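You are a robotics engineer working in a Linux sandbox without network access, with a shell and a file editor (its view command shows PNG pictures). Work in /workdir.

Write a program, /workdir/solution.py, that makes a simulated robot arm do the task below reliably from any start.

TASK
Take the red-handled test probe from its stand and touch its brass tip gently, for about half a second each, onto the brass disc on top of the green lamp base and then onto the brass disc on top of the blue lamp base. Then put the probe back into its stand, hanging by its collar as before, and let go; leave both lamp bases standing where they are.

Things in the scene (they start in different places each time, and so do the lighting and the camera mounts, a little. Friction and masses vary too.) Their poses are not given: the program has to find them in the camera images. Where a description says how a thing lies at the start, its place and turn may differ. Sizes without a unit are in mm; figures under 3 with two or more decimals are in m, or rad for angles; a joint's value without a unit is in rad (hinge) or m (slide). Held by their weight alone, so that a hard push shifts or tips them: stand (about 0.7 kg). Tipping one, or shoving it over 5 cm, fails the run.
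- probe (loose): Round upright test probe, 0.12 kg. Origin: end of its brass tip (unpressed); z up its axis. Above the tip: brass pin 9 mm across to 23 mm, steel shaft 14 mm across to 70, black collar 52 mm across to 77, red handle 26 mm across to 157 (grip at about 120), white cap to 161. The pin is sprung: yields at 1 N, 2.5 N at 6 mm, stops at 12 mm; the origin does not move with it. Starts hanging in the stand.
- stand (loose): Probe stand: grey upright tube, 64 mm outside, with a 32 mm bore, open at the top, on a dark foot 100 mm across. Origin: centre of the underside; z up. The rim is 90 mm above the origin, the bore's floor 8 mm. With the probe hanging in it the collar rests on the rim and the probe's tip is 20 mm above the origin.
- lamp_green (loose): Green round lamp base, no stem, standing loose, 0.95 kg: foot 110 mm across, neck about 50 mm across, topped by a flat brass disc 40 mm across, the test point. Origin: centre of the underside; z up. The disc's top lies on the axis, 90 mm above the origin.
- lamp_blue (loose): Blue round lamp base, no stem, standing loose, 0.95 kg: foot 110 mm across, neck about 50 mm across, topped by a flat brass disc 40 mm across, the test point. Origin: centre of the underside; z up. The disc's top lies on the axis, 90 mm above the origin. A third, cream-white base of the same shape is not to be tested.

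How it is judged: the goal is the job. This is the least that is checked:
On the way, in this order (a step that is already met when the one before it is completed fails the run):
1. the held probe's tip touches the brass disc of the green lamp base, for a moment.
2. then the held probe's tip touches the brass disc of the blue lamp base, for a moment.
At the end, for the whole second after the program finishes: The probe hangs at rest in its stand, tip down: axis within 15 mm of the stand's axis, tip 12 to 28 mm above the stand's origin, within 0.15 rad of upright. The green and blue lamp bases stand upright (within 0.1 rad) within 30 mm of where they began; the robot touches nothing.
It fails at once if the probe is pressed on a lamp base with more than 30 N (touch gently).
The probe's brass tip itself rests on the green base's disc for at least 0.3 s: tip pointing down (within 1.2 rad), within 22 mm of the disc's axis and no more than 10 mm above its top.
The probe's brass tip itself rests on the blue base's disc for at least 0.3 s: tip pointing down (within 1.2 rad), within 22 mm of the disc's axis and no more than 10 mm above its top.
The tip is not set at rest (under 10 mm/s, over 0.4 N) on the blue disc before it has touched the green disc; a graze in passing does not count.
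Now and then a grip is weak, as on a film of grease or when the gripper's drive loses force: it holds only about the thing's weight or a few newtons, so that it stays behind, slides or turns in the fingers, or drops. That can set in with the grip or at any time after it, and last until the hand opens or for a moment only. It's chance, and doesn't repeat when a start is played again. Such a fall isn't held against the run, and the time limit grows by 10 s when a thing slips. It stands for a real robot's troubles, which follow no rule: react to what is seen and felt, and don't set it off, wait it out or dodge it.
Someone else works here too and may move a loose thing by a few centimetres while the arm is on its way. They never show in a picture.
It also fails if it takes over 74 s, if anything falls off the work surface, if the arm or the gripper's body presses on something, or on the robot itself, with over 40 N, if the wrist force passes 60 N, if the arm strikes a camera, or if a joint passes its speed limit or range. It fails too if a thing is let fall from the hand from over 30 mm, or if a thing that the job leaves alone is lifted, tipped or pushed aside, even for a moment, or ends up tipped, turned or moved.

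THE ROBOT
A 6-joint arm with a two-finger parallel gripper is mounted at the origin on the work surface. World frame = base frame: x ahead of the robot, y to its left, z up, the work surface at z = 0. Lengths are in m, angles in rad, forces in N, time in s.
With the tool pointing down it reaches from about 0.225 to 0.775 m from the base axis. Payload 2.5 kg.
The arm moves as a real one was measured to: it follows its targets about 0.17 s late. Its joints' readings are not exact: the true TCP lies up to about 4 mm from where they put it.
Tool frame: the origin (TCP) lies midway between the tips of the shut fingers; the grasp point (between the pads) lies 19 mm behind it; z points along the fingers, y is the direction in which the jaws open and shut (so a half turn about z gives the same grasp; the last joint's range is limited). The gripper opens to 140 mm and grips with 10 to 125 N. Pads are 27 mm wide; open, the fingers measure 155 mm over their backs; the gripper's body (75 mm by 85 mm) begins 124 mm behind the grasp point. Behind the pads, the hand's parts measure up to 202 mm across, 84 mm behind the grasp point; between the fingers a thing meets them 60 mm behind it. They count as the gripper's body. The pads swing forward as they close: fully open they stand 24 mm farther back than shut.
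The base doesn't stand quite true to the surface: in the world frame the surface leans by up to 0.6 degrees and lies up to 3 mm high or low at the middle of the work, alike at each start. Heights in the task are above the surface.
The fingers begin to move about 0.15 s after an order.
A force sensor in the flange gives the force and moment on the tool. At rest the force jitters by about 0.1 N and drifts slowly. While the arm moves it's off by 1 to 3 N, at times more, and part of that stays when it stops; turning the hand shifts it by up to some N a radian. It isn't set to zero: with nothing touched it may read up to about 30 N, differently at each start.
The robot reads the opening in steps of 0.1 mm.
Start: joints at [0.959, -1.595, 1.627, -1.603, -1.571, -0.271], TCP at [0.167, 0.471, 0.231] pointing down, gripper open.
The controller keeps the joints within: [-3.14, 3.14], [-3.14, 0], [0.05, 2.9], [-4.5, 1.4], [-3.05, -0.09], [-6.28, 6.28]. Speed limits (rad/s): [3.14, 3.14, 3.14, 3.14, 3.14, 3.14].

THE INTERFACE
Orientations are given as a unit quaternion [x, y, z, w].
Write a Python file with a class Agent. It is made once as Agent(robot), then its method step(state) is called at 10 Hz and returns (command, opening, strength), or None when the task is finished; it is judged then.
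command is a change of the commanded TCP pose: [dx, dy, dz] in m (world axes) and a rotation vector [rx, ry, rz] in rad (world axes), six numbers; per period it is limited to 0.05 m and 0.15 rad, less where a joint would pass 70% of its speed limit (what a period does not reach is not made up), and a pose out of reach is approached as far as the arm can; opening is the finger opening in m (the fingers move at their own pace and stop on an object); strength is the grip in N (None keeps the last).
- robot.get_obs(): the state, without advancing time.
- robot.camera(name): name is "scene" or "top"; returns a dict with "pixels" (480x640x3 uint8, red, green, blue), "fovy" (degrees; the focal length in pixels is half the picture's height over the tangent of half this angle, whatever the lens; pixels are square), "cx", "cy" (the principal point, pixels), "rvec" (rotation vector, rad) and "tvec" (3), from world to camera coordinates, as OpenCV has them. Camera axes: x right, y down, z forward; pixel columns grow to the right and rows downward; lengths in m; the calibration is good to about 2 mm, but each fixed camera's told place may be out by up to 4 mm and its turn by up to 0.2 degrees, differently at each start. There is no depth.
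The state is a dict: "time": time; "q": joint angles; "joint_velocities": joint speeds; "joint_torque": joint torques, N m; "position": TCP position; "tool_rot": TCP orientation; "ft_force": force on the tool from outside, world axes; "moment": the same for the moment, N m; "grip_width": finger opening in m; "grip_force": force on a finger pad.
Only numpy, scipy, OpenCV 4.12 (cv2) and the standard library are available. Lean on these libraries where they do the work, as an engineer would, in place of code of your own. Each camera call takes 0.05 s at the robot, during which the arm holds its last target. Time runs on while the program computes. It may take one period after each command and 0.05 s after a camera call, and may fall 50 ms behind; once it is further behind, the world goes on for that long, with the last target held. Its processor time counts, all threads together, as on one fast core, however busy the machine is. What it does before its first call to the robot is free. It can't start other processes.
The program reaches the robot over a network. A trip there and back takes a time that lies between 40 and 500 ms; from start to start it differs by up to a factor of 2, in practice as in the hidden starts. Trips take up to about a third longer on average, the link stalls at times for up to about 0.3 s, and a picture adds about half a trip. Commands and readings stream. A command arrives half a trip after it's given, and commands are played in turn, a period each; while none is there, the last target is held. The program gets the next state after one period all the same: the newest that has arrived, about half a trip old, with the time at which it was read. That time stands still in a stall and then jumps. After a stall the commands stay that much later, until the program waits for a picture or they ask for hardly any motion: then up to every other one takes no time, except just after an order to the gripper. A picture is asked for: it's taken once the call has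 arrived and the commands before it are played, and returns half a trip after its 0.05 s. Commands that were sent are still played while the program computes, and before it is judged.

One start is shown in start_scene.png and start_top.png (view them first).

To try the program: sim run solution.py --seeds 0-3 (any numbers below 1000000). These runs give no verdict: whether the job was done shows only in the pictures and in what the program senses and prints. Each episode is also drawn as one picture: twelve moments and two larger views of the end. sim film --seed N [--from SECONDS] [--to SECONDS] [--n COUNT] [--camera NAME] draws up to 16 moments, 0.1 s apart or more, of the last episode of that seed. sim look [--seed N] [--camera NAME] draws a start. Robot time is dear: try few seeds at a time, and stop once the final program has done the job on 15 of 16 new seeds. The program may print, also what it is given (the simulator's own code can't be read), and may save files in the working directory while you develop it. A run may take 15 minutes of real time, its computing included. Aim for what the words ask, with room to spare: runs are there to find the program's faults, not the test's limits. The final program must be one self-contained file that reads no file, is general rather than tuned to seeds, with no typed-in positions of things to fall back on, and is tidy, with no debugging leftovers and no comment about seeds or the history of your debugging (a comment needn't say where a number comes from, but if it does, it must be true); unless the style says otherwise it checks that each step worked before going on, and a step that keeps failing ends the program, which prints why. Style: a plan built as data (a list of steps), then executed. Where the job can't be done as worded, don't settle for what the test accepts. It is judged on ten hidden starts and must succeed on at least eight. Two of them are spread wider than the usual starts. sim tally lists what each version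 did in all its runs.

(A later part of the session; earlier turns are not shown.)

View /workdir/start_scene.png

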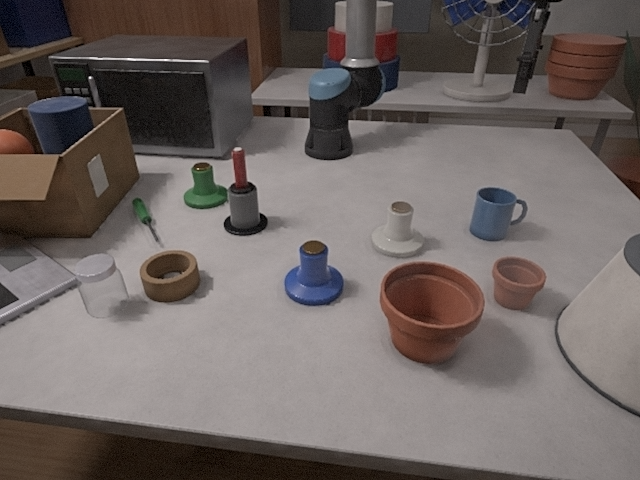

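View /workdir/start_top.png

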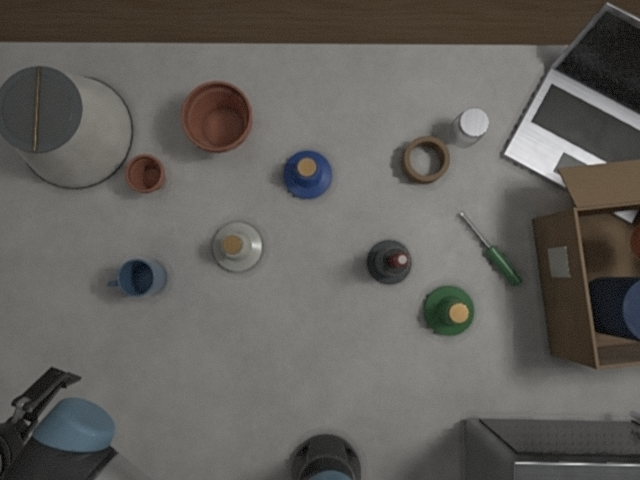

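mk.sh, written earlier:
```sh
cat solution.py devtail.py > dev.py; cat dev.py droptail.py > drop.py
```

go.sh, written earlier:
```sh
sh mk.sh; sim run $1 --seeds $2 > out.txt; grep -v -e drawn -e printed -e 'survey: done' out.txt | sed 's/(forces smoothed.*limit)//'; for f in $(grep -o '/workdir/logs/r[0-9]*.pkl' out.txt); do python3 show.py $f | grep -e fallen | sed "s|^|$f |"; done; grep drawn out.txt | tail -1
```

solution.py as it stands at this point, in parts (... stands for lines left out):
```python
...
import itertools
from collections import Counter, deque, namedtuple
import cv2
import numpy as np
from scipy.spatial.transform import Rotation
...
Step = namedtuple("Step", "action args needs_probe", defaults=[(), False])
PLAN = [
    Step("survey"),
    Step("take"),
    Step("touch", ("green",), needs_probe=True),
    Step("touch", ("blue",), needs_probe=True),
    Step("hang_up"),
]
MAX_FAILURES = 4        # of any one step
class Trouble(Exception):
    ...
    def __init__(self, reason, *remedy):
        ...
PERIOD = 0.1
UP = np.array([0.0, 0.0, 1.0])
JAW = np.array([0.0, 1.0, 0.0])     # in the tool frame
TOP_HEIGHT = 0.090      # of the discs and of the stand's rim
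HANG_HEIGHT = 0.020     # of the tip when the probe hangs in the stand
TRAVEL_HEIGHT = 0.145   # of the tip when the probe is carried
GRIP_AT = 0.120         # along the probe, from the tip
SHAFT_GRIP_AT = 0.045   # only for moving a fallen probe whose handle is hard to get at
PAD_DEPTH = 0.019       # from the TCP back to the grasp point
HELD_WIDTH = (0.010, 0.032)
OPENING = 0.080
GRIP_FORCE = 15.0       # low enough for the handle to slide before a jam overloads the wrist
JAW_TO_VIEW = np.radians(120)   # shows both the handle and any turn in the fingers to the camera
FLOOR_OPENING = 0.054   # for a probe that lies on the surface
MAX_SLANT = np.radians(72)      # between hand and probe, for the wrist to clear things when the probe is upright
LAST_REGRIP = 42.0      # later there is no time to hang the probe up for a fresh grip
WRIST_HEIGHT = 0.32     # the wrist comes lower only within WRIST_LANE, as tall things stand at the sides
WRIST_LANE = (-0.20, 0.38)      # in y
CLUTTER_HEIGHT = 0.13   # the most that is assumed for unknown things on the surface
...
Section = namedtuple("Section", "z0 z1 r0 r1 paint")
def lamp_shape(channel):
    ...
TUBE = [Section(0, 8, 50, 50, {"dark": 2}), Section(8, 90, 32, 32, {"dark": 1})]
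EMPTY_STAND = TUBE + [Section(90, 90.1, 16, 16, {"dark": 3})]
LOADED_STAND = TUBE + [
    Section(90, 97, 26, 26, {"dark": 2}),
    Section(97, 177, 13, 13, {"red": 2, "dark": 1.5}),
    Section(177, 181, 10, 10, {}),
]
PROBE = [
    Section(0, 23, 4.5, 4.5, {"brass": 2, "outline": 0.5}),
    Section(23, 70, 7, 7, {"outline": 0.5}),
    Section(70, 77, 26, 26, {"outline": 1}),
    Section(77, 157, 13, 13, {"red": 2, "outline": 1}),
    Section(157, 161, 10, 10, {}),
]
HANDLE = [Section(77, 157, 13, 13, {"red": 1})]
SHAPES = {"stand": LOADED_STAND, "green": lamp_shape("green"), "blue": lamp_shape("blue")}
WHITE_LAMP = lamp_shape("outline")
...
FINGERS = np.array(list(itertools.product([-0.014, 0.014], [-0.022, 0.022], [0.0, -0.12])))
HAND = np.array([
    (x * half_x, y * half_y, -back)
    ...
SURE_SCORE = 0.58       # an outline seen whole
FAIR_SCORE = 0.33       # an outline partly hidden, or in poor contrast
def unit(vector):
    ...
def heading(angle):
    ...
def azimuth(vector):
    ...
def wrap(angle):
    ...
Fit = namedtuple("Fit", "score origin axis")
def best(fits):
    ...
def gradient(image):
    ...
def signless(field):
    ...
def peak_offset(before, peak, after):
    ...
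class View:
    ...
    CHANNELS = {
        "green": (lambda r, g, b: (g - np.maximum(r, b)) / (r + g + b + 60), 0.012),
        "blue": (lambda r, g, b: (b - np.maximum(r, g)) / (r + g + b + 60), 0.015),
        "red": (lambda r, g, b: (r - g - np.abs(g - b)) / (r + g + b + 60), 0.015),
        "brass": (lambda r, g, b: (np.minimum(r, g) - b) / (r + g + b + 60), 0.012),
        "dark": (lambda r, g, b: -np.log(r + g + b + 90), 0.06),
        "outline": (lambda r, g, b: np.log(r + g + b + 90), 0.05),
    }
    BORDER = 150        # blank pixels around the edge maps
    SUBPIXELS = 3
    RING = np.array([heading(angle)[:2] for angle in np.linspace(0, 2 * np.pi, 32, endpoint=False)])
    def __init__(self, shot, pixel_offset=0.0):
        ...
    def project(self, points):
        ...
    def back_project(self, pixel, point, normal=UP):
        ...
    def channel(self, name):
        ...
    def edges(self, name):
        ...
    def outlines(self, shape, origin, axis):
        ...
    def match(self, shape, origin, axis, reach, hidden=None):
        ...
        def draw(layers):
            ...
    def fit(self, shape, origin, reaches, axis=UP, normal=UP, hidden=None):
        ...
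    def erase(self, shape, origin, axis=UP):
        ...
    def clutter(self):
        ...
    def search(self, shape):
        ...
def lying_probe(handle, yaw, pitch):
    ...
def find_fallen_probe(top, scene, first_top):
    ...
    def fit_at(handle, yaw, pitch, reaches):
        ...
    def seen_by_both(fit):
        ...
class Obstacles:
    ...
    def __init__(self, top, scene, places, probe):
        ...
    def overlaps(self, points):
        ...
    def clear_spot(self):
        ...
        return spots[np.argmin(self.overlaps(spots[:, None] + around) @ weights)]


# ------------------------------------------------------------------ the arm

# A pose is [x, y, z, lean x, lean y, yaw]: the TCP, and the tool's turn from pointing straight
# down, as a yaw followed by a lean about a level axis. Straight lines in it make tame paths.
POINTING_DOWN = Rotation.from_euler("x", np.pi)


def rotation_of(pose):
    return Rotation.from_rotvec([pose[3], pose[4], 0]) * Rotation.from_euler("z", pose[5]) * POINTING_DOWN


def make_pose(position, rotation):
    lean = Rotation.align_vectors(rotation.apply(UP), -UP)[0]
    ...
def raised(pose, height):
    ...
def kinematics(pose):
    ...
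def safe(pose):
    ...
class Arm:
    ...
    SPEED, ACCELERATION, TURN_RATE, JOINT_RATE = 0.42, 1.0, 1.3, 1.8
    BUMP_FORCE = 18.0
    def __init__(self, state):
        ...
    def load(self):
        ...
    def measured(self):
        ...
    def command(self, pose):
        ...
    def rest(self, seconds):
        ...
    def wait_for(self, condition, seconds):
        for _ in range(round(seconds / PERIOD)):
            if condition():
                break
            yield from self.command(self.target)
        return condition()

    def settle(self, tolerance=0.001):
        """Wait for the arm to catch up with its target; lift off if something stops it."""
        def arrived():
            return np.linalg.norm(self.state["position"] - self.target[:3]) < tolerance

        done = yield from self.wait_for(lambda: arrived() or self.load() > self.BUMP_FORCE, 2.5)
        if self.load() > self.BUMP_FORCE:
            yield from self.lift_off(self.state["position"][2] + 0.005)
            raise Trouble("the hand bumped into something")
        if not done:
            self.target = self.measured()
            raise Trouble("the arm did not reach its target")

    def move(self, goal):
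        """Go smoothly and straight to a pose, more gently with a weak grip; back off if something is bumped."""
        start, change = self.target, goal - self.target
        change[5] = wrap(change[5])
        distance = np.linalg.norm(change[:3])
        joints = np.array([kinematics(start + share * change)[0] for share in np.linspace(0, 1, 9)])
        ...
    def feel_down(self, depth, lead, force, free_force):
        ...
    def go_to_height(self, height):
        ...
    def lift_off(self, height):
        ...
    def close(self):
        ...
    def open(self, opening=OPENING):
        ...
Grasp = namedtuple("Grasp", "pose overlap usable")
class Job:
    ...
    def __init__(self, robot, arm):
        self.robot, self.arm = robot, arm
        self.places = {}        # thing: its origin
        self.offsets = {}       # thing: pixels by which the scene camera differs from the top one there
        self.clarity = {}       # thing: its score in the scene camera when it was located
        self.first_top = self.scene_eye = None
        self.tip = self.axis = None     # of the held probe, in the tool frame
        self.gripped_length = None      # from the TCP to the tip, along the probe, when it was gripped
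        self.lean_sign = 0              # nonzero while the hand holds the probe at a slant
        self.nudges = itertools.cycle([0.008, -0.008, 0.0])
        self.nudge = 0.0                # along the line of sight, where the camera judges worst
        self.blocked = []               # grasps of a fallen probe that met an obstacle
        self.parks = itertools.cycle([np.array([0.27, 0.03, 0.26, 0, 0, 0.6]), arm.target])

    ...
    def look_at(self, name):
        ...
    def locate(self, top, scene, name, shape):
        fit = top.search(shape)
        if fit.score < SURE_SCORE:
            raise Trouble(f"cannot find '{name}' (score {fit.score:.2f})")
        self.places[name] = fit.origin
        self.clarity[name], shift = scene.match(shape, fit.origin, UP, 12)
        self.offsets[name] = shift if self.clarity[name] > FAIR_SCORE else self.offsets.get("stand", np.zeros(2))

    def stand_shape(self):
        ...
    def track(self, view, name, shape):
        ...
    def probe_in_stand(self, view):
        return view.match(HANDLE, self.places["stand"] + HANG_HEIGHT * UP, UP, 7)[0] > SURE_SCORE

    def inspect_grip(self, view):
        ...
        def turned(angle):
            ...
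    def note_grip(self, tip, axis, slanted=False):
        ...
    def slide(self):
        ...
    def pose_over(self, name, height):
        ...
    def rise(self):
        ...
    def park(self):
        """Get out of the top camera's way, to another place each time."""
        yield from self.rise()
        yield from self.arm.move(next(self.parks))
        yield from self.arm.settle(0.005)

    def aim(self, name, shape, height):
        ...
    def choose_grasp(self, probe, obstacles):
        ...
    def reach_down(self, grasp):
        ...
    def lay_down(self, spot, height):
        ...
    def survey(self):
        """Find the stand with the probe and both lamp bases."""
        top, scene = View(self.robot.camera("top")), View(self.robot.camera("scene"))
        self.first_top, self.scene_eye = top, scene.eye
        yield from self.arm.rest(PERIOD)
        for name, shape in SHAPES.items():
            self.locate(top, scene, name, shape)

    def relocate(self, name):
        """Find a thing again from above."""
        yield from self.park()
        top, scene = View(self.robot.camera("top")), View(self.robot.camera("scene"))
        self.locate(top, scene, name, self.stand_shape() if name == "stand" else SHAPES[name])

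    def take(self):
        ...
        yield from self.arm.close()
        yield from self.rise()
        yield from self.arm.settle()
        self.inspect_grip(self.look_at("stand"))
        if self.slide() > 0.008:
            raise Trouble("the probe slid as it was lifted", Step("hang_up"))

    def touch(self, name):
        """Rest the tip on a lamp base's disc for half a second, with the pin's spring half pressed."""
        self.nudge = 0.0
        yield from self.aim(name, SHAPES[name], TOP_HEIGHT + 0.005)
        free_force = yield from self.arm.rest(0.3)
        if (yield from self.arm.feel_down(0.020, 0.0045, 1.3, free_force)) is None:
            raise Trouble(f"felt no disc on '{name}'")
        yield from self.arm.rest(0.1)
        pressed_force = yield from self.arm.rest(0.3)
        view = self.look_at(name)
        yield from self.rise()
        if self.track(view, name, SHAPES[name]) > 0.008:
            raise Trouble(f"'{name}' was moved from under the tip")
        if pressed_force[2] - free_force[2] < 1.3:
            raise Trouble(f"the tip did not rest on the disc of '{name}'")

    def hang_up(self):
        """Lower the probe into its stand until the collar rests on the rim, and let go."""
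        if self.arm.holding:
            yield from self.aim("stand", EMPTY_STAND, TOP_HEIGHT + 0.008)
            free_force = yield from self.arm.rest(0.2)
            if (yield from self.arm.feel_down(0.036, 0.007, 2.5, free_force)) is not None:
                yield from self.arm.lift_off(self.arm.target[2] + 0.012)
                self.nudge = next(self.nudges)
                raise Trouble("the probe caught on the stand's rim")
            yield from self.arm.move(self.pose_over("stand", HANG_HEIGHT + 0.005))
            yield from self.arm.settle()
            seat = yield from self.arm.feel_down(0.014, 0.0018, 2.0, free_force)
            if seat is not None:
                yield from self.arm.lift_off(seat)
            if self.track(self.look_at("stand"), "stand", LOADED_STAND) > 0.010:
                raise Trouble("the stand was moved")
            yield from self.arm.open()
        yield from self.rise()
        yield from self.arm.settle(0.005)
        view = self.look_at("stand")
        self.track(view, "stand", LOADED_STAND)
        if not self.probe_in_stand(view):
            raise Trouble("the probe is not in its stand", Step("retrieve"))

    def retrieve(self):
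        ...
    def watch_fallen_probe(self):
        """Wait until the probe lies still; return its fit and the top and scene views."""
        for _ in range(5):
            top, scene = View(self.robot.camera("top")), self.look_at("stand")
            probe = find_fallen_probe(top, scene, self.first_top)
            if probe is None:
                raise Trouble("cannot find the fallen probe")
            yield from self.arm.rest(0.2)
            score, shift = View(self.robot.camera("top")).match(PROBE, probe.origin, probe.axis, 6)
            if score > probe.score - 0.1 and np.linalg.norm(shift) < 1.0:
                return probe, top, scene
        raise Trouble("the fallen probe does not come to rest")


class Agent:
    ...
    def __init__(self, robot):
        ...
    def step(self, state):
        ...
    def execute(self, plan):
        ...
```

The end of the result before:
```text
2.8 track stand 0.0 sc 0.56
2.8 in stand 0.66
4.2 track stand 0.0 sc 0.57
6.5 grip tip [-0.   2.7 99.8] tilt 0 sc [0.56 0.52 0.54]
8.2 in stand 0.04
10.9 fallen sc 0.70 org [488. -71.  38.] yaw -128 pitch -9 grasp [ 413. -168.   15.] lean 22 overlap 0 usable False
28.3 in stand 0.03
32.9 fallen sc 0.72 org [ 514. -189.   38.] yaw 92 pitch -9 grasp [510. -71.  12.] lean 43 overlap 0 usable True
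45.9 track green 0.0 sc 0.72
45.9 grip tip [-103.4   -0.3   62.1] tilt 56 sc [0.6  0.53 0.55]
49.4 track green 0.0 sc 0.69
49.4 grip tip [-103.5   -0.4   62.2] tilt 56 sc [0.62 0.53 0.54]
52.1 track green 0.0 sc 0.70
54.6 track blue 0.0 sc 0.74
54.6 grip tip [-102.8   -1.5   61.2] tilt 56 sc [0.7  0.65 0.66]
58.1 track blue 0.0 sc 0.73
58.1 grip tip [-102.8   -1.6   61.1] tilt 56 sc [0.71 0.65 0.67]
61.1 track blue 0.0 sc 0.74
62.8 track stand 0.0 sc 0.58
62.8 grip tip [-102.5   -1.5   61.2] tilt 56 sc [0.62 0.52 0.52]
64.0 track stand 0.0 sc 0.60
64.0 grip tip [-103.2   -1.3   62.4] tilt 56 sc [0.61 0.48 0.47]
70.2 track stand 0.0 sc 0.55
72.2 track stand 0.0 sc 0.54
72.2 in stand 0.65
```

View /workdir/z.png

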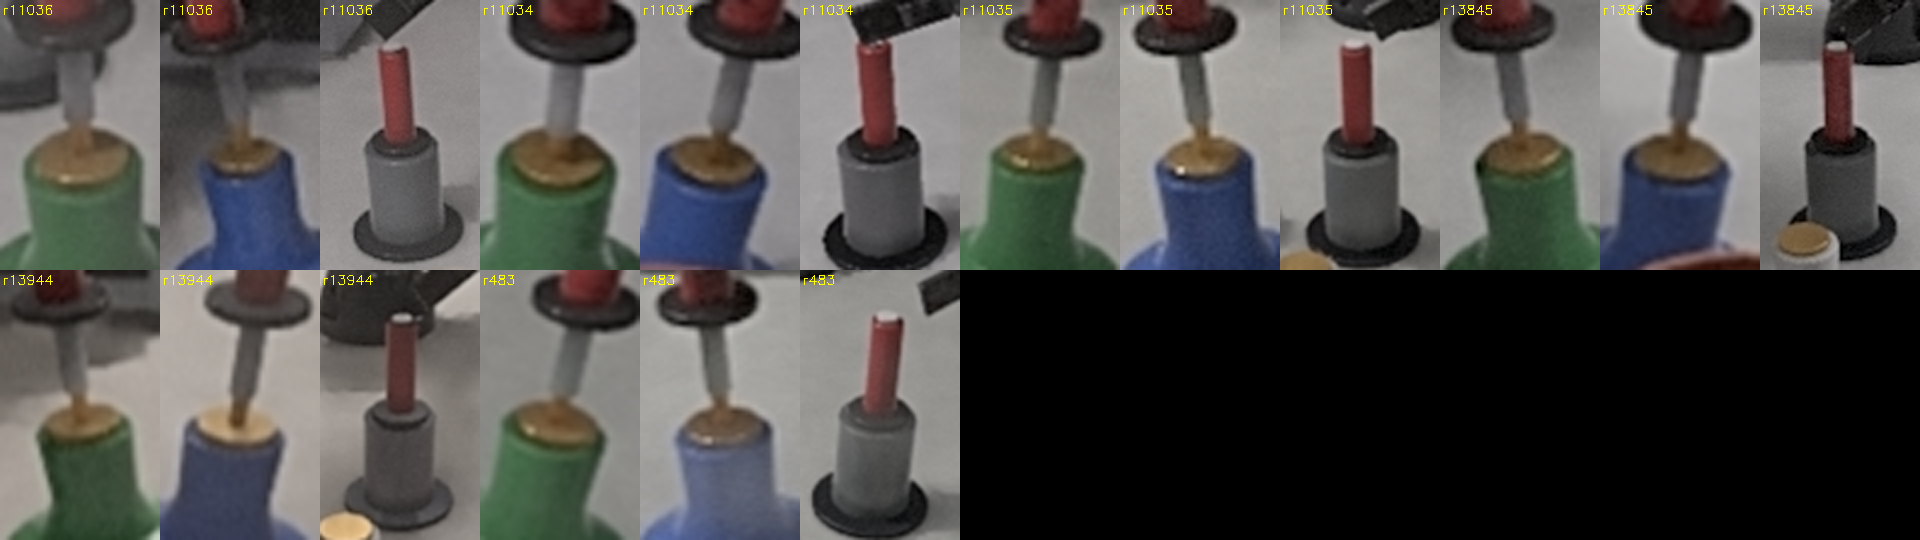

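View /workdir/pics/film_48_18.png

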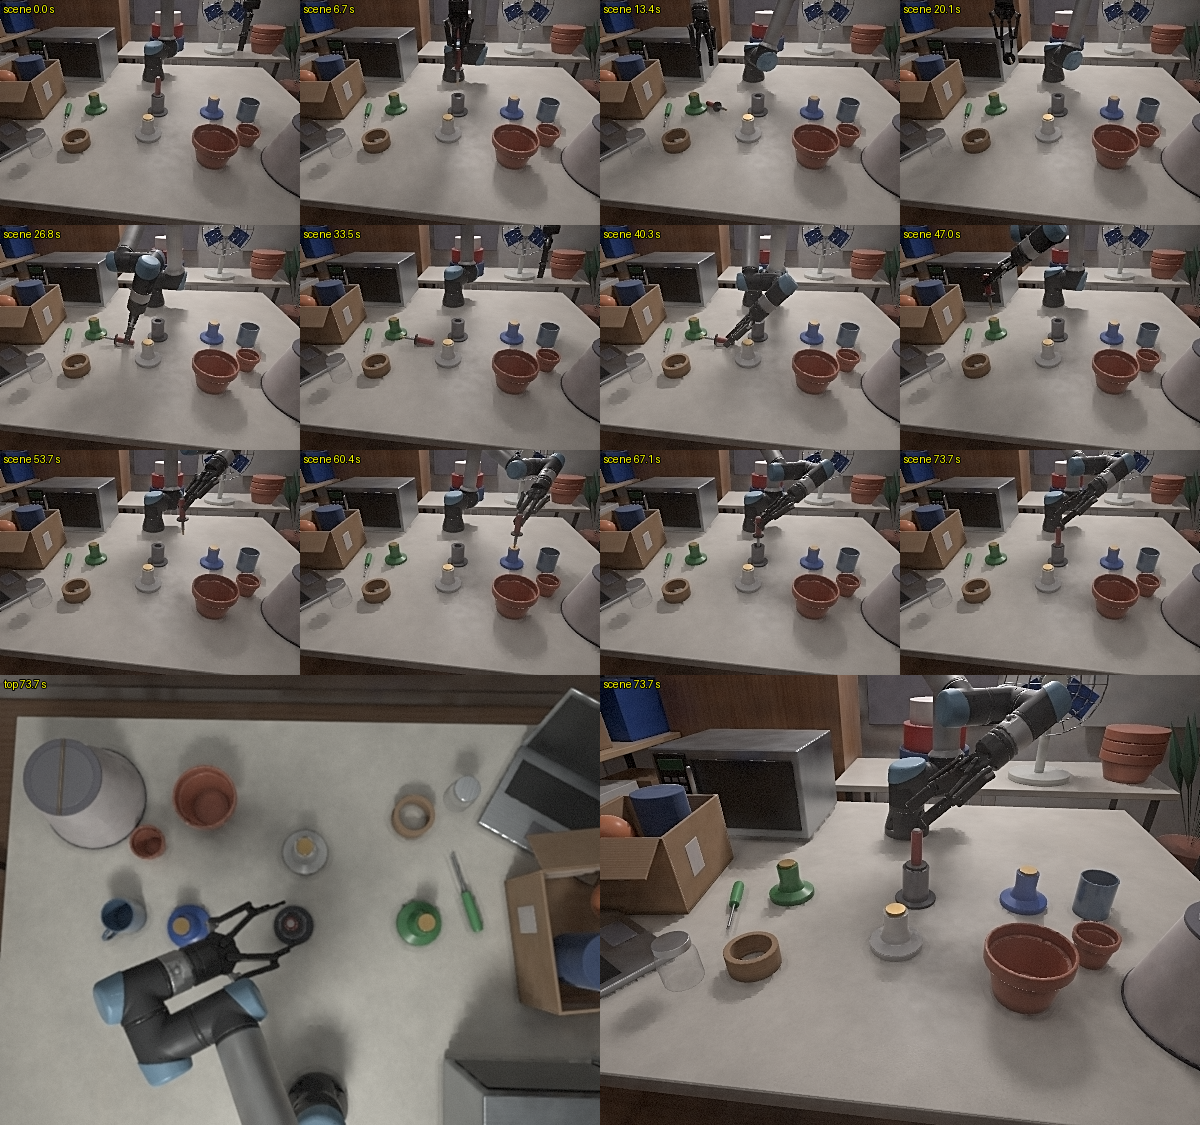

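```bash
cd /workdir; python3 - <<'E'
s=open('solution.py').read()
def rep(a,b):
    global s
    assert s.count(a)==1,(s.count(a),a)
    s=s.replace(a,b)
rep('UP, UP, 7)[0] > SURE_SCORE','UP, UP, 7)[0] > FAIR_SCORE')
rep('''        self.parks = itertools.cycle([np.array([0.27, 0.03, 0.26, 0, 0, 0.6]), arm.target])''','''        self.parks = deque([PARK_POSE, arm.target])     # the first is in use''')
rep('''        """Get out of the top camera's way, to another place each time."""
        yield from self.rise()
        yield from self.arm.move(next(self.parks))''','''        """Get out of the top camera's way."""
        yield from self.rise()
        yield from self.arm.move(self.parks[0])''')
rep('''            raise Trouble(f"cannot find '{name}' (score {fit.score:.2f})")''','''            raise Trouble(f"cannot find '{name}' (score {fit.score:.2f})", Step("park_elsewhere"))''')
rep('''raise Trouble("cannot find the fallen probe")''','''raise Trouble("cannot find the fallen probe", Step("park_elsewhere"))''')
rep('''    def relocate(self, name):''','''    def park_elsewhere(self):
        """Change to the other parking place, in case the arm hides what is sought."""
        if np.allclose(self.arm.target[:3], self.parks[0][:3], atol=0.01):
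            self.parks.rotate()
        yield from self.park()

    def relocate(self, name):''')
rep('''POINTING_DOWN = Rotation.from_euler("x", np.pi)
''','''POINTING_DOWN = Rotation.from_euler("x", np.pi)
PARK_POSE = np.array([0.27, 0.03, 0.26, 0.0, 0.0, 0.6])     # drawn in toward the base
''')
open('solution.py','w').write(s)
E
cat >> devtail.py <<'E'
_fd=Arm.feel_down
def _feel(s,depth,lead,force,free):
    g=_fd(s,depth,lead,force,free); L=[]; z0=s.target[2]
    try:
        while True:
            c=next(g); yield c; L.append(s.state['ft_force'][2]-free[2])
    except StopIteration as e:
        NOTES.append('%.1f feel lead %.1f thr %.1f max %.2f felt %s'%(s.state['time'],lead*1e3,force,max(L+[0]),None if e.value is None else '%.1f'%((z0-e.value)*1e3))); return e.value
Arm.feel_down=_feel
E
cat > movetail.py <<'E'
_sv=Job.survey
def _survey(s):
    yield from _sv(s)
    rng=np.random.default_rng(int(s.places['green'][0]*1e6)); s.true=dict(s.places)
    for k in s.places: s.places[k]=s.places[k]+heading(rng.uniform(0,6.3))*rng.uniform(.03,.05)
Job.survey=_survey
_hu=Job.hang_up
def _hang(s):
    s.places['stand']=s.places['stand']+heading(np.random.default_rng(int(s.places['green'][0]*1e6)).uniform(0,6.3))*.04
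    yield from _hu(s)
    print('place errors',{k:((s.places[k]-s.true[k])[:2]*1e3).round(1).tolist() for k in s.places})
Job.hang_up=_hang
E
echo 'cat dev.py movetail.py > move.py' >> mk.sh; sh go.sh move.py 24-27
cat > stats.py <<'E'
import pickle,sys,numpy as np
for f in sys.argv[1:]:
    log,pics,notes=pickle.load(open(f,'rb'))
    t=np.array([l['time'] for l in log]); z=np.array([l['position'][2] for l in log]); F=np.array([l['ft_force'][2] for l in log]); out=[]
    for n in notes:
        w=n.split()
        if w[1]=='feel':
            out.append('%s:%s/%s'%(w[3],w[7],w[9]))
            if w[3]=='4.5' and w[9]!='None':
                t0=float(w[0]); tt=np.arange(t0-2,t0+2,.01); zz=np.interp(tt,t,z); f0=np.median(F[(t>t0-1.3)&(t<t0-.5)]); ff=np.interp(tt,t,F)-f0
                on=(ff>.8)&(zz<zz.min()+.012); out.append('[contact %.2f rest %.2f F %.1f]'%(on.sum()*.01,(on&(abs(np.gradient(zz,.01))<.01)&(zz<zz.min()+.0015)).sum()*.01,ff[on].max()))
    print(f.split('/')[-1],' '.join(out))
E
python3 stats.py $(grep -o '/workdir/logs/r[0-9]*.pkl' out.txt)
```

```text
seed 24: ran (38.35 s, 0.12 s of it while the program computed)
  peaks : {'wrist_N': 12.8, 'joint_speed': 0.35}
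    7.1 s, take: done
    16.3 s, touch green: done
    26.1 s, touch blue: done
    place errors {'stand': [0.9, -0.2], 'green': [-0.2, -0.1], 'blue': [-0.1, -0.0]}
    36.8 s, hang_up: done
    /workdir/logs/r20841.pkl grip force [16. 16. 16.] max moved 45.0
seed 25: ran (35.33 s, 0.16 s of it while the program computed)
  peaks : {'wrist_N': 13.22, 'joint_speed': 0.35}
    6.7 s, take: done
    15.3 s, touch green: done
    23.8 s, touch blue: done
    place errors {'stand': [3.7, 0.8], 'green': [-0.1, -0.1], 'blue': [0.1, 0.0]}
    33.8 s, hang_up: done
    /workdir/logs/r20837.pkl grip force [16.7 16.7 16.8] max moved 45.5
seed 26: ran (38.19 s, 0.16 s of it while the program computed)
  peaks : {'wrist_N': 19.3, 'joint_speed': 0.4}
    7.1 s, take: done
    15.8 s, touch green: done
    25.4 s, touch blue: done
    place errors {'stand': [0.2, -0.3], 'green': [0.9, 0.5], 'blue': [-0.0, -0.1]}
    36.6 s, hang_up: done
    /workdir/logs/r20839.pkl grip force [16.7 16.7 16.7] max moved 43.4
seed 27: ran (38.25 s, 0.13 s of it while the program computed)
  peaks : {'wrist_N': 19.1, 'joint_speed': 0.39}
    7.0 s, take: done
    16.0 s, touch green: done
    25.4 s, touch blue: done
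    place errors {'stand': [0.6, -0.4], 'green': [-0.0, 0.0], 'blue': [0.1, 0.2]}
    36.7 s, hang_up: done
    /workdir/logs/r20845.pkl grip force [16.4 16.4 16.4] max moved 49.7
4 run
seed 27 drawn, picture: /workdir/pics/film_52_27.png
r20841.pkl 7.0:0.78/None 4.5:1.51/5.9 [contact 1.03 rest 0.62 F 2.5] 7.0:0.70/None 4.5:1.51/7.4 [contact 1.01 rest 0.61 F 2.4] 7.0:0.73/None 1.8:5.20/4.8
r20837.pkl 7.0:1.12/None 4.5:1.51/6.5 [contact 1.04 rest 0.55 F 3.1] 7.0:1.61/None 4.5:2.72/6.8 [contact 0.94 rest 0.54 F 2.7] 7.0:0.38/None 1.8:4.64/3.3
r20839.pkl 7.0:1.40/None 4.5:1.74/5.0 [contact 1.04 rest 0.57 F 2.2] 7.0:0.96/None 4.5:2.13/9.3 [contact 1.10 rest 0.58 F 3.6] 7.0:0.83/None 1.8:6.15/4.2
r20845.pkl 7.0:1.39/None 4.5:1.95/8.4 [contact 1.05 rest 0.57 F 2.5] 7.0:1.17/None 4.5:2.06/6.3 [contact 1.19 rest 0.62 F 3.2] 7.0:0.22/None 1.8:8.38/5.1
```

```bash
cd /workdir; python3 - <<'E'
s=open('solution.py').read()
def rep(a,b):
    global s
    assert s.count(a)==1,(s.count(a),a)
    s=s.replace(a,b)
a=s.index('    def settle('); b=s.index('    def move(')
s=s[:a]+'''    def settle(self, tolerance=0.001):
        """Wait for the arm to catch up with its target; lift off if something stops it."""
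        def lag():
            return np.linalg.norm(self.state["position"] - self.target[:3])

        yield from self.wait_for(lambda: lag() < tolerance or self.load() > self.BUMP_FORCE, 2.0)
        if self.load() > self.BUMP_FORCE:
            yield from self.lift_off(self.state["position"][2] + 0.005)
            raise Trouble("the hand bumped into something")
        if lag() > 0.005:
            self.target = self.measured()
            raise Trouble("the arm did not reach its target")

'''+s[b:]
a=s.index('    def touch('); b=s.index('    def hang_up(')
s=s[:a]+'''    def touch(self, name):
        """Rest the tip on a lamp base's disc for half a second, with the pin's spring half pressed."""
        self.nudge = 0.0
        yield from self.aim(name, SHAPES[name], TOP_HEIGHT + 0.005)
        free_force = yield from self.arm.rest(0.3)
        if (yield from self.arm.feel_down(0.020, 0.0045, 1.3, free_force)) is None:
            raise Trouble(f"felt no disc on '{name}'")
        # Press at least as far as the picture asks for, in case the force was the sensor's error.
        shortfall = self.pose_over(name, TOP_HEIGHT - 0.003)[2] - self.arm.target[2]
        yield from self.arm.command(raised(self.arm.target, min(shortfall, 0)))
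        pressed_force = yield from self.arm.rest(0.3)
        if self.track(self.look_at(name), name, SHAPES[name]) > 0.008:
            raise Trouble(f"'{name}' was moved from under the tip")
        if pressed_force[2] - free_force[2] < 1.3:
            raise Trouble(f"the tip did not rest on the disc of '{name}'")

'''+s[b:]
open('solution.py','w').write(s)
E
cat solution.py; awk 'length>120{print FILENAME": "FNR}' solution.py; python3 -m pyflakes solution.py
```

```text
"""Touch a test probe to the green and then the blue lamp base, and hang it back in its stand.

PLAN lists the steps. Each is a generator method of Job that yields one command per period and
checks its own result; Agent executes the list, repeating a step that fails and splicing in a
remedy when the probe slips or falls.

Things are found by matching the outlines of their known shapes to the edges in a picture. The
top camera gives their places. The scene camera, which can see under the hand, tells whether they
have been moved since and how the probe sits in the fingers. Contacts are felt with the force sensor.
"""
import itertools
from collections import Counter, deque, namedtuple

import cv2
import numpy as np
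from scipy.spatial.transform import Rotation

cv2.setNumThreads(1)

# ------------------------------------------------------------------ the plan

Step = namedtuple("Step", "action args needs_probe", defaults=[(), False])

PLAN = [
    Step("survey"),
    Step("take"),
    Step("touch", ("green",), needs_probe=True),
    Step("touch", ("blue",), needs_probe=True),
    Step("hang_up"),
]
MAX_FAILURES = 4        # of any one step


class Trouble(Exception):
    """A step did not work. It is tried again after the steps in `remedy`."""

    def __init__(self, reason, *remedy):
        super().__init__(reason)
        self.remedy = remedy


# ------------------------------------------------------------------ dimensions (m, rad, N, s)

PERIOD = 0.1
UP = np.array([0.0, 0.0, 1.0])
JAW = np.array([0.0, 1.0, 0.0])     # in the tool frame

TOP_HEIGHT = 0.090      # of the discs and of the stand's rim
HANG_HEIGHT = 0.020     # of the tip when the probe hangs in the stand
TRAVEL_HEIGHT = 0.145   # of the tip when the probe is carried
GRIP_AT = 0.120         # along the probe, from the tip
SHAFT_GRIP_AT = 0.045   # only for moving a fallen probe whose handle is hard to get at
PAD_DEPTH = 0.019       # from the TCP back to the grasp point
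HELD_WIDTH = (0.010, 0.032)
OPENING = 0.080
GRIP_FORCE = 15.0       # low enough for the handle to slide before a jam overloads the wrist
JAW_TO_VIEW = np.radians(120)   # shows both the handle and any turn in the fingers to the camera
FLOOR_OPENING = 0.054   # for a probe that lies on the surface
MAX_SLANT = np.radians(72)      # between hand and probe, for the wrist to clear things when the probe is upright
LAST_REGRIP = 42.0      # later there is no time to hang the probe up for a fresh grip
WRIST_HEIGHT = 0.32     # the wrist comes lower only within WRIST_LANE, as tall things stand at the sides
WRIST_LANE = (-0.20, 0.38)      # in y
CLUTTER_HEIGHT = 0.13   # the most that is assumed for unknown things on the surface

# A shape is a stack of round sections, in mm, each painted with weights for View's channels.
Section = namedtuple("Section", "z0 z1 r0 r1 paint")


def lamp_shape(channel):
    profile = [(0, 54), (8, 54), (21, 33), (50, 24.5), (86, 25.5)]
    body = [Section(z0, z1, r0, r1, {channel: 1}) for (z0, r0), (z1, r1) in itertools.pairwise(profile)]
    return body + [Section(86, 90, 20, 20, {"brass": 2})]


TUBE = [Section(0, 8, 50, 50, {"dark": 2}), Section(8, 90, 32, 32, {"dark": 1})]
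EMPTY_STAND = TUBE + [Section(90, 90.1, 16, 16, {"dark": 3})]
LOADED_STAND = TUBE + [
    Section(90, 97, 26, 26, {"dark": 2}),
    Section(97, 177, 13, 13, {"red": 2, "dark": 1.5}),
    Section(177, 181, 10, 10, {}),
]
PROBE = [
    Section(0, 23, 4.5, 4.5, {"brass": 2, "outline": 0.5}),
    Section(23, 70, 7, 7, {"outline": 0.5}),
    Section(70, 77, 26, 26, {"outline": 1}),
    Section(77, 157, 13, 13, {"red": 2, "outline": 1}),
    Section(157, 161, 10, 10, {}),
]
HANDLE = [Section(77, 157, 13, 13, {"red": 1})]
SHAPES = {"stand": LOADED_STAND, "green": lamp_shape("green"), "blue": lamp_shape("blue")}
WHITE_LAMP = lamp_shape("outline")

# In the tool frame: the corners of the shut fingers, and points all over the hand at FLOOR_OPENING.
FINGERS = np.array(list(itertools.product([-0.014, 0.014], [-0.022, 0.022], [0.0, -0.12])))
HAND = np.array([
    (x * half_x, y * half_y, -back)
    for half_x, half_y, backs in [(0.0135, 0.035, [0.0, 0.02, 0.04]), (0.018, 0.052, [0.06, 0.08]),
                                  (0.020, 0.075, [0.10, 0.12]), (0.040, 0.045, [0.14, 0.18, 0.22])]
    for back in backs for x in (-1, 0, 1) for y in (-1, -0.7, 0, 0.7, 1)])

SURE_SCORE = 0.58       # an outline seen whole
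FAIR_SCORE = 0.33       # an outline partly hidden, or in poor contrast


def unit(vector):
    return vector / np.linalg.norm(vector)


def heading(angle):
    return np.array([np.cos(angle), np.sin(angle), 0.0])


def azimuth(vector):
    return np.arctan2(vector[1], vector[0])


def wrap(angle):
    return (angle + np.pi) % (2 * np.pi) - np.pi


# ------------------------------------------------------------------ vision

Fit = namedtuple("Fit", "score origin axis")


def best(fits):
    return max(fits, key=lambda fit: fit.score)


def gradient(image):
    return np.dstack([cv2.Sobel(image, -1, 1, 0, scale=1 / 8), cv2.Sobel(image, -1, 0, 1, scale=1 / 8)])


def signless(field):
    """Double the angles of a gradient field, so that an edge is alike whichever side is darker."""
    x, y = field[..., 0], field[..., 1]
    return np.dstack([x * x - y * y, 2 * x * y]) / (np.hypot(x, y)[..., None] + 1e-6)


def peak_offset(before, peak, after):
    """Where the parabola through three samples has its top, from the middle one."""
    return np.clip((after - before) / max(2 * (2 * peak - before - after), 1e-6), -1, 1)


class View:
    """One calibrated picture, in which shapes are found by their edges."""

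    # channel: (value from red, green and blue; the slope per pixel that makes a clear edge)
    CHANNELS = {
        "green": (lambda r, g, b: (g - np.maximum(r, b)) / (r + g + b + 60), 0.012),
        "blue": (lambda r, g, b: (b - np.maximum(r, g)) / (r + g + b + 60), 0.015),
        "red": (lambda r, g, b: (r - g - np.abs(g - b)) / (r + g + b + 60), 0.015),
        "brass": (lambda r, g, b: (np.minimum(r, g) - b) / (r + g + b + 60), 0.012),
        "dark": (lambda r, g, b: -np.log(r + g + b + 90), 0.06),
        "outline": (lambda r, g, b: np.log(r + g + b + 90), 0.05),
    }
    BORDER = 150        # blank pixels around the edge maps
    SUBPIXELS = 3
    RING = np.array([heading(angle)[:2] for angle in np.linspace(0, 2 * np.pi, 32, endpoint=False)])

    def __init__(self, shot, pixel_offset=0.0):
        self.rot = Rotation.from_rotvec(shot["rvec"]).as_matrix()
        self.eye = -self.rot.T @ shot["tvec"]
        self.focal = len(shot["pixels"]) / 2 / np.tan(np.radians(shot["fovy"]) / 2)
        self.centre = np.array([shot["cx"], shot["cy"]]) + pixel_offset
        self.rgb = cv2.split(cv2.GaussianBlur(shot["pixels"].astype(np.float32), (0, 0), 0.7))
        self.edge_maps = {}

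    def project(self, points):
        local = (points - self.eye) @ self.rot.T
        return self.centre + self.focal * local[..., :2] / local[..., 2:]

    def back_project(self, pixel, point, normal=UP):
        """The point seen at `pixel` in the plane through `point`."""
        ray = np.append((pixel - self.centre) / self.focal, 1) @ self.rot
        return self.eye + ray * ((point - self.eye) @ normal) / (ray @ normal)

    def channel(self, name):
        return self.CHANNELS[name][0](*self.rgb)

    def edges(self, name):
        if name not in self.edge_maps:
            field = gradient(self.channel(name))
            field /= np.sqrt(field[..., :1] ** 2 + field[..., 1:] ** 2 + self.CHANNELS[name][1] ** 2)
            field = signless(field) if name == "outline" else field
            self.edge_maps[name] = cv2.copyMakeBorder(field, *[self.BORDER] * 4, cv2.BORDER_CONSTANT)
        return self.edge_maps[name]

    def outlines(self, shape, origin, axis):
        """Each section's pixels and paint, the farthest from the camera first."""
        side = unit(np.cross(axis, self.eye - origin + [0.01, 0.0, 0.0]))
        ring = self.RING @ np.array([side, np.cross(axis, side)])
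        level = 1e3 * (self.eye - origin) @ axis
        return [(self.project(origin + 1e-3 * np.vstack([s.z0 * axis + s.r0 * ring, s.z1 * axis + s.r1 * ring])),
                 s.paint) for s in sorted(shape, key=lambda s: -abs((s.z0 + s.z1) / 2 - level))]

    def match(self, shape, origin, axis, reach, hidden=None):
        """Slide the shape's picture by up to `reach` pixels; return the best score (0 to 1) and shift.

        Edges behind the hull of the points `hidden` are left out.
        """
        outlines = self.outlines(shape, origin, axis)
        extent = np.vstack([pixels for pixels, _ in outlines])
        low = np.floor(extent.min(0)).astype(int) - 3
        size = np.ceil(extent.max(0)).astype(int) + 4 - low
        start, stop = low - reach + self.BORDER, low + size + reach + self.BORDER
        if start.min() < 0 or (stop > np.array(self.rgb[0].shape[::-1]) + 2 * self.BORDER).any():
            return 0.0, np.zeros(2)

        def draw(layers):
            canvas = np.zeros(size[::-1] * self.SUBPIXELS, np.float32)
            for pixels, value in layers:
                corners = np.round(16 * ((pixels - low + 0.5) * self.SUBPIXELS - 0.5)).astype(np.int32)
                cv2.fillConvexPoly(canvas, cv2.convexHull(corners), value, shift=4)
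            return cv2.resize(canvas, tuple(size), interpolation=cv2.INTER_AREA)

        visible = 1 if hidden is None else 1 - cv2.dilate(draw([(self.project(hidden), 1)]), None)[..., None]
        scores, total = 0, 1e-6
        for name in sorted({name for _, paint in outlines for name in paint}):
            template = gradient(draw([(pixels, paint.get(name, 0)) for pixels, paint in outlines])) * visible
            template = signless(template) if name == "outline" else template
            total += np.hypot(template[..., 0], template[..., 1]).sum()
            window = self.edges(name)[start[1]:stop[1], start[0]:stop[0]]
            scores = scores + cv2.matchTemplate(window, template, cv2.TM_CCORR)
        _, top, _, (u, v) = cv2.minMaxLoc(scores[1:-1, 1:-1])
        fraction = [peak_offset(*scores[v + 1, u:u + 3]), peak_offset(*scores[v:v + 3, u + 1])]
        return top / total, np.array([u, v]) + 1 - reach + fraction

    def fit(self, shape, origin, reaches, axis=UP, normal=UP, hidden=None):
        """Move the shape in the plane of `normal` to its best match, once for each reach."""
        for reach in reaches:
            score, shift = self.match(shape, origin, axis, reach, hidden)
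            middle = origin + 0.05 * axis
            origin = origin + self.back_project(self.project(middle) + shift, middle, normal) - middle
        return Fit(score, origin, axis)

    def erase(self, shape, origin, axis=UP):
        """Paint a shape over with the picture's usual colour."""
        hulls = [cv2.convexHull(pixels.round().astype(np.int32)) for pixels, _ in self.outlines(shape, origin, axis)]
        for plane in self.rgb:
            usual = float(np.median(plane[::8, ::8]))
            for hull in hulls:
                cv2.fillConvexPoly(plane, hull, usual)
            cv2.polylines(plane, hulls, True, usual, 7)
        self.edge_maps.clear()

    def clutter(self):
        """A mask of all that is more colourful or much darker than the work surface."""
        light = sum(self.rgb)
        mask = (np.ptp(self.rgb, axis=0) > 0.07 * (light + 60)) | (light < 0.4 * np.median(light))
        return cv2.dilate(cv2.morphologyEx(mask.astype(np.uint8), cv2.MORPH_OPEN, np.ones((3, 3))), np.ones((5, 5)))

    def search(self, shape):
        """The best match for a shape standing anywhere within the arm's reach."""
        tiles = itertools.product(np.linspace(0.28, 0.72, 3), np.linspace(-0.44, 0.44, 5))
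        rough = sorted((self.fit(shape, np.array([x, y, 0.0]), [54]) for x, y in tiles), key=lambda f: -f.score)
        return best(self.fit(shape, fit.origin, [8, 3]) for fit in rough[:4])


def lying_probe(handle, yaw, pitch):
    """Origin and axis of a probe that rests on the surface with its handle's middle above `handle`."""
    axis = np.cos(pitch) * heading(yaw) + np.sin(pitch) * UP
    origin = handle - GRIP_AT * axis
    origin[2] = -1e-3 * min(z * axis[2] - s.r0 * np.cos(pitch) for s in PROBE for z in (s.z0, s.z1))
    return origin, axis


def find_fallen_probe(top, scene, first_top):
    """Fit the probe where the top picture has turned red; the scene picture decides how it slopes."""
    def fit_at(handle, yaw, pitch, reaches):
        origin, axis = lying_probe(handle, yaw, pitch)
        return top.fit(PROBE, origin, reaches, axis)

    def seen_by_both(fit):
        return fit.score + scene.match(PROBE, fit.origin, fit.axis, 4)[0]

    on_handle, on_tip = np.radians([-9, 17])
    redness = cv2.GaussianBlur(top.channel("red") - first_top.channel("red"), (0, 0), 4)
    for _ in range(3):
        pixel = cv2.minMaxLoc(redness)[3]
        cv2.circle(redness, pixel, 30, -1.0, cv2.FILLED)
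        handle = top.back_project(np.array(pixel), 0.02 * UP)
        fit = best(fit_at(handle, yaw, 0.0, [16]) for yaw in np.radians(np.arange(0, 360, 10)))
        handle, rough_yaw = fit.origin + GRIP_AT * fit.axis, azimuth(fit.axis)
        slopes = [best(fit_at(handle, yaw, pitch, [10]) for yaw in rough_yaw + np.radians(np.arange(-8, 9, 2)))
                  for pitch in [on_handle, on_tip, *np.radians([-25, 4, 32, 47, 62])]]
        fit = max(slopes, key=seen_by_both)
        if fit.score > FAIR_SCORE + 0.1:
            return fit
    return None


class Obstacles:
    """What stands around a fallen probe: known solids by their shapes, and whatever both cameras see as clutter."""

    def __init__(self, top, scene, places, probe):
        self.solids = [(TUBE if name == "stand" else SHAPES[name], origin) for name, origin in places.items()]
        top.erase(PROBE, probe.origin, probe.axis)
        for solid in self.solids:
            top.erase(*solid)
        self.solids.append((WHITE_LAMP, top.search(WHITE_LAMP).origin))
        top.erase(*self.solids[-1])
        self.clutter = [(view, view.clutter()) for view in (top, scene)]

    def overlaps(self, points):
        """How far each point of an (n, m, 3) array lies below the top of what stands there."""
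        heights = np.zeros(points.shape[:2])
        for level in np.arange(0.0, CLUTTER_HEIGHT, 0.01):
            column = points * [1, 1, 0] + level * UP
            seen = [cv2.remap(mask, view.project(column).astype(np.float32), None, cv2.INTER_NEAREST)
                    for view, mask in self.clutter]
            heights[np.all(seen, axis=0)] = level + 0.01
        for shape, origin in self.solids:
            distance = 1e3 * np.linalg.norm((points - origin)[..., :2], axis=-1) - 3
            for s in shape:
                profile = np.interp(distance, [min(s.r1, s.r0 - 1), s.r0], [s.z1, s.z0], right=0)
                heights = np.maximum(heights, 1e-3 * profile)
        return np.maximum(heights - points[..., 2], 0)
< truncated lines 319-574 >
...)

    def note_grip(self, tip, axis, slanted=False):
        self.tip, self.axis = tip, axis
        self.gripped_length = -tip @ axis
        self.lean_sign = np.sign(axis[0]) if slanted else 0

    def slide(self):
        """How far the probe has slid out of the fingers since it was gripped."""
        return -self.tip @ self.axis - self.gripped_length

    # -- placing the hand

    def pose_over(self, name, height):
        """The pose that holds the probe upright on a thing's axis, with its tip at `height`."""
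        place = self.places[name]
        sight = azimuth(place - self.scene_eye)
        if self.lean_sign:      # lean around the base, to the left, where the wrist is free
            jaw = -self.lean_sign * heading(azimuth(place) + 0.3)
        else:
            jaw = heading(sight + JAW_TO_VIEW)
        rotation = Rotation.align_vectors([UP, jaw], [self.axis, JAW])[0]
        tip = place + height * UP + self.nudge * heading(sight)
        return make_pose(tip - rotation.apply(self.tip), rotation)

    def rise(self):
        """Go straight up to where the hand, and the probe if it is held, clear everything."""
        height = TRAVEL_HEIGHT + (np.linalg.norm(self.tip) if self.arm.holding else 0.065)
        if self.arm.target[2] < height - 0.005:
            yield from self.arm.go_to_height(height)

    def park(self):
        """Get out of the top camera's way."""
        yield from self.rise()
        yield from self.arm.move(self.parks[0])
        yield from self.arm.settle(0.005)

    def aim(self, name, shape, height):
        """Bring the tip to `height` over a thing, steering by sight until it is in line."""
        yield from self.rise()
        yield from self.arm.move(self.pose_over(name, TRAVEL_HEIGHT))
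        for _ in range(6):
            yield from self.arm.settle()
            view = self.look_at(name)
            self.track(view, name, shape)
            self.inspect_grip(view)
            if name != "stand" and self.slide() > 0.015 and self.arm.state["time"] < LAST_REGRIP:
                raise Trouble("the probe is sliding out of the fingers", Step("hang_up"))
            goal = self.pose_over(name, height)
            error = goal - self.arm.target
            aside = np.linalg.norm(error[:2])
            if np.linalg.norm(error[:3]) < 0.004:
                yield from self.arm.move(goal)
                yield from self.arm.settle(0.0005)
                return
            if aside > 0.012:
                yield from self.rise()
                yield from self.arm.move(self.pose_over(name, TRAVEL_HEIGHT))
            elif name == "stand" or error[2] > -0.004:
                yield from self.arm.move(goal)
            else:   # by feel, as the probe may slip down onto the disc on the way
                yield from self.arm.move(raised(goal, -error[2]))
                free_force = yield from self.arm.rest(0.2)
                if (yield from self.arm.feel_down(-error[2], 0.007, 2.2, free_force)) is not None:
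                    yield from self.arm.lift_off(self.arm.target[2] + 0.012)
                    yield from self.rise()
        raise Trouble(f"cannot line the tip up with '{name}'")

    def choose_grasp(self, probe, obstacles):
        """The best way to grip a fallen probe.

        The hand leans toward the probe's cap, so that it can hold the probe upright afterwards, and
        may roll or stand to one side to keep away from a neighbour. Failing that it takes any grip
        by which the probe can be moved to a better place.
        """
        toward_cap = heading(azimuth(probe.axis))
        across = np.cross(UP, toward_cap)
        across *= np.sign(across @ rotation_of(self.arm.target).apply(JAW))
        options = []
        for lean, roll in itertools.product(np.radians([50, 43, 36, 28, 18, 0, -20]), np.radians([0, -13, 13])):
            level = Rotation.align_vectors([-np.cos(lean) * UP - np.sin(lean) * toward_cap, across], [UP, JAW])[0]
            rotation = Rotation.from_rotvec(roll * probe.axis) * level
            fingers, jaw = rotation.apply([UP, JAW])
            slant = np.arccos(-fingers @ probe.axis)
            hand, turn = rotation.apply(HAND), make_pose(UP, rotation)[3:]
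            for along in [0.125, 0.110, 0.140] + [SHAFT_GRIP_AT] * bool(lean <= 0):
                middle = probe.origin + along * probe.axis + PAD_DEPTH * fingers
                middle -= fingers * min((middle + hand)[:, 2].min() - 0.003, 0) / fingers[2]
                if not (safe(np.append(middle, turn)) and safe(np.append(middle + 0.24 * UP, turn))):
                    continue
                usable = slant < MAX_SLANT and along != SHAFT_GRIP_AT
                for aside in [0, -0.006, 0.006]:
                    pose = np.append(middle + aside * jaw, turn)
                    tried = any(np.abs((pose - other)[:5] / [1, 1, 1, 40, 40]).max() < 0.012 for other in self.blocked)
                    cost = 0.01 * slant + 0.03 * abs(roll) + abs(aside) + 0.1 * abs(along - 0.125)
                    options.append((pose, pose[:3] + hand, usable, cost + 0.04 * (not usable) + 0.5 * tried))
        if not options:
            raise Trouble("the fallen probe is out of reach")
        poses, hands, usable, costs = zip(*options)
        overlaps = obstacles.overlaps(np.array(hands))
        choice = np.argmin(overlaps.sum(axis=1) + costs)
        return Grasp(poses[choice], overlaps[choice].max(), usable[choice])

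    def reach_down(self, grasp):
        """Lower the hand to a grasp, ending just clear of the surface; return whether the way was free."""
        height = grasp.pose[2]
        yield from self.arm.go_to_height(height + 0.008 + grasp.overlap)
        yield from self.arm.settle()
        free_force = yield from self.arm.rest(0.2)
        surface = yield from self.arm.feel_down(0.018 + grasp.overlap, 0.0025, 2.5, free_force)
        yield from self.arm.lift_off(height if surface is None else surface + 0.004)
        return surface is None or surface < height + 0.010

    def lay_down(self, spot, height):
        """Lay the probe as it was picked up, but across the arm's reach, where the hand can lean over it."""
        rotation = rotation_of(self.arm.target)
        rotation = Rotation.from_euler("z", np.pi / 2 - azimuth(rotation.apply(self.axis))) * rotation
        middle = rotation.apply(self.tip + 0.1 * self.axis)
        yield from self.arm.move(make_pose([*(spot - middle)[:2], self.arm.target[2]], rotation))
        yield from self.arm.go_to_height(height + 0.012)
        yield from self.arm.settle()
        free_force = yield from self.arm.rest(0.2)
        surface = yield from self.arm.feel_down(0.022, 0.0025, 2.0, free_force)
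        if surface is not None:
            yield from self.arm.lift_off(surface + 0.001)
        yield from self.arm.open(FLOOR_OPENING)

    # -- the steps

    def survey(self):
        """Find the stand with the probe and both lamp bases."""
        top, scene = View(self.robot.camera("top")), View(self.robot.camera("scene"))
        self.first_top, self.scene_eye = top, scene.eye
        yield from self.arm.rest(PERIOD)
        for name, shape in SHAPES.items():
            self.locate(top, scene, name, shape)

    def park_elsewhere(self):
        """Change to the other parking place, in case the arm hides what is sought."""
        if np.allclose(self.arm.target[:3], self.parks[0][:3], atol=0.01):
            self.parks.rotate()
        yield from self.park()

    def relocate(self, name):
        """Find a thing again from above."""
        yield from self.park()
        top, scene = View(self.robot.camera("top")), View(self.robot.camera("scene"))
        self.locate(top, scene, name, self.stand_shape() if name == "stand" else SHAPES[name])

    def take(self):
        """Grip the probe in its stand and lift it out."""
        if self.arm.holding:
            return
        self.note_grip((GRIP_AT - PAD_DEPTH) * UP, -UP)
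        self.nudge = 0.0
        yield from self.arm.open()
        yield from self.rise()
        yield from self.arm.move(self.pose_over("stand", HANG_HEIGHT + 0.09))
        yield from self.arm.settle(0.005)
        view = self.look_at("stand")
        if self.track(view, "stand", LOADED_STAND):
            yield from self.arm.move(self.pose_over("stand", HANG_HEIGHT + 0.09))
        if not self.probe_in_stand(view):
            raise Trouble("the probe is not in its stand", Step("retrieve"))
        yield from self.arm.move(self.pose_over("stand", HANG_HEIGHT))
        yield from self.arm.settle(0.003)
        if self.track(self.look_at("stand"), "stand", LOADED_STAND) > 0.005:
            raise Trouble("the stand was moved")
        yield from self.arm.close()
        yield from self.rise()
        yield from self.arm.settle()
        self.inspect_grip(self.look_at("stand"))
        if self.slide() > 0.008:
            raise Trouble("the probe slid as it was lifted", Step("hang_up"))

    def touch(self, name):
        """Rest the tip on a lamp base's disc for half a second, with the pin's spring half pressed."""
        self.nudge = 0.0
        yield from self.aim(name, SHAPES[name], TOP_HEIGHT + 0.005)
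        free_force = yield from self.arm.rest(0.3)
        if (yield from self.arm.feel_down(0.020, 0.0045, 1.3, free_force)) is None:
            raise Trouble(f"felt no disc on '{name}'")
        # Press at least as far as the picture asks for, in case the force was the sensor's error.
        shortfall = self.pose_over(name, TOP_HEIGHT - 0.003)[2] - self.arm.target[2]
        yield from self.arm.command(raised(self.arm.target, min(shortfall, 0)))
        pressed_force = yield from self.arm.rest(0.3)
        if self.track(self.look_at(name), name, SHAPES[name]) > 0.008:
            raise Trouble(f"'{name}' was moved from under the tip")
        if pressed_force[2] - free_force[2] < 1.3:
            raise Trouble(f"the tip did not rest on the disc of '{name}'")

    def hang_up(self):
        """Lower the probe into its stand until the collar rests on the rim, and let go."""
        if self.arm.holding:
            yield from self.aim("stand", EMPTY_STAND, TOP_HEIGHT + 0.008)
            free_force = yield from self.arm.rest(0.2)
            if (yield from self.arm.feel_down(0.036, 0.007, 2.5, free_force)) is not None:
                yield from self.arm.lift_off(self.arm.target[2] + 0.012)
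                self.nudge = next(self.nudges)
                raise Trouble("the probe caught on the stand's rim")
            yield from self.arm.move(self.pose_over("stand", HANG_HEIGHT + 0.005))
            yield from self.arm.settle()
            seat = yield from self.arm.feel_down(0.014, 0.0018, 2.0, free_force)
            if seat is not None:
                yield from self.arm.lift_off(seat)
            if self.track(self.look_at("stand"), "stand", LOADED_STAND) > 0.010:
                raise Trouble("the stand was moved")
            yield from self.arm.open()
        yield from self.rise()
        yield from self.arm.settle(0.005)
        view = self.look_at("stand")
        self.track(view, "stand", LOADED_STAND)
        if not self.probe_in_stand(view):
            raise Trouble("the probe is not in its stand", Step("retrieve"))

    def retrieve(self):
        """After a fall: see whether the probe is in its stand, and if not, pick it up."""
        if self.arm.holding:
            return
        yield from self.arm.open(FLOOR_OPENING)
        yield from self.rise()
        if self.probe_in_stand(self.look_at("stand")):
            return
        yield from self.park()
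        probe, top, scene = yield from self.watch_fallen_probe()
        clarity, shift = scene.match(PROBE, probe.origin, probe.axis, 6)
        obstacles = Obstacles(top, scene, self.places, probe)
        for _ in range(3):
            grasp = self.choose_grasp(probe, obstacles)
            yield from self.arm.move(raised(grasp.pose, self.arm.target[2] - grasp.pose[2]))
            score, new_shift = self.look_at("stand").match(PROBE, probe.origin, probe.axis, 30)
            if min(clarity, score) > FAIR_SCORE + 0.1 and np.linalg.norm(new_shift - shift) > 3:
                raise Trouble("the fallen probe has moved")
            if (yield from self.reach_down(grasp)):
                break
            self.blocked.append(grasp.pose)
            yield from self.rise()
        else:
            raise Trouble("something is in the way of the fingers")
        yield from self.arm.close()
        to_tool, grip_height = rotation_of(grasp.pose).inv(), self.arm.target[2]
        tip = to_tool.apply(probe.origin - grasp.pose[:3]) * [1, 0, 1]      # the jaws centre it
        self.note_grip(tip, to_tool.apply(probe.axis), slanted=True)
        yield from self.rise()
        if not grasp.usable:
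            yield from self.lay_down(obstacles.clear_spot(), grip_height)
            raise Trouble("the probe had to be moved before it can be held upright")

    def watch_fallen_probe(self):
        """Wait until the probe lies still; return its fit and the top and scene views."""
        for _ in range(5):
            top, scene = View(self.robot.camera("top")), self.look_at("stand")
            probe = find_fallen_probe(top, scene, self.first_top)
            if probe is None:
                raise Trouble("cannot find the fallen probe", Step("park_elsewhere"))
            yield from self.arm.rest(0.2)
            score, shift = View(self.robot.camera("top")).match(PROBE, probe.origin, probe.axis, 6)
            if score > probe.score - 0.1 and np.linalg.norm(shift) < 1.0:
                return probe, top, scene
        raise Trouble("the fallen probe does not come to rest")


class Agent:
    """Executes PLAN."""

    def __init__(self, robot):
        self.robot = robot
        self.arm = self.job = self.commands = None

    def step(self, state):
        if self.commands is None:
            self.arm = Arm(state)
            self.job = Job(self.robot, self.arm)
            self.commands = self.execute(PLAN)
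        self.arm.state = state
        return next(self.commands, None)

    def execute(self, plan):
        todo, failures = deque(plan), Counter()
        while todo:
            if todo[0].needs_probe and not self.arm.holding:
                todo.appendleft(Step("take"))
            step = todo[0]
            label = " ".join([step.action, *step.args])
            try:
                yield from getattr(self.job, step.action)(*step.args)
            except Trouble as trouble:
                print(f"{self.arm.state['time']:.1f} s, {label}: {trouble}")
                failures[step] += 1
                if failures[step] >= MAX_FAILURES:
                    print(f"Giving up: '{label}' failed {MAX_FAILURES} times.")
                    return
                todo.extendleft(reversed(trouble.remedy))
            else:
                print(f"{self.arm.state['time']:.1f} s, {label}: done")
                todo.popleft()
solution.py: 323
```

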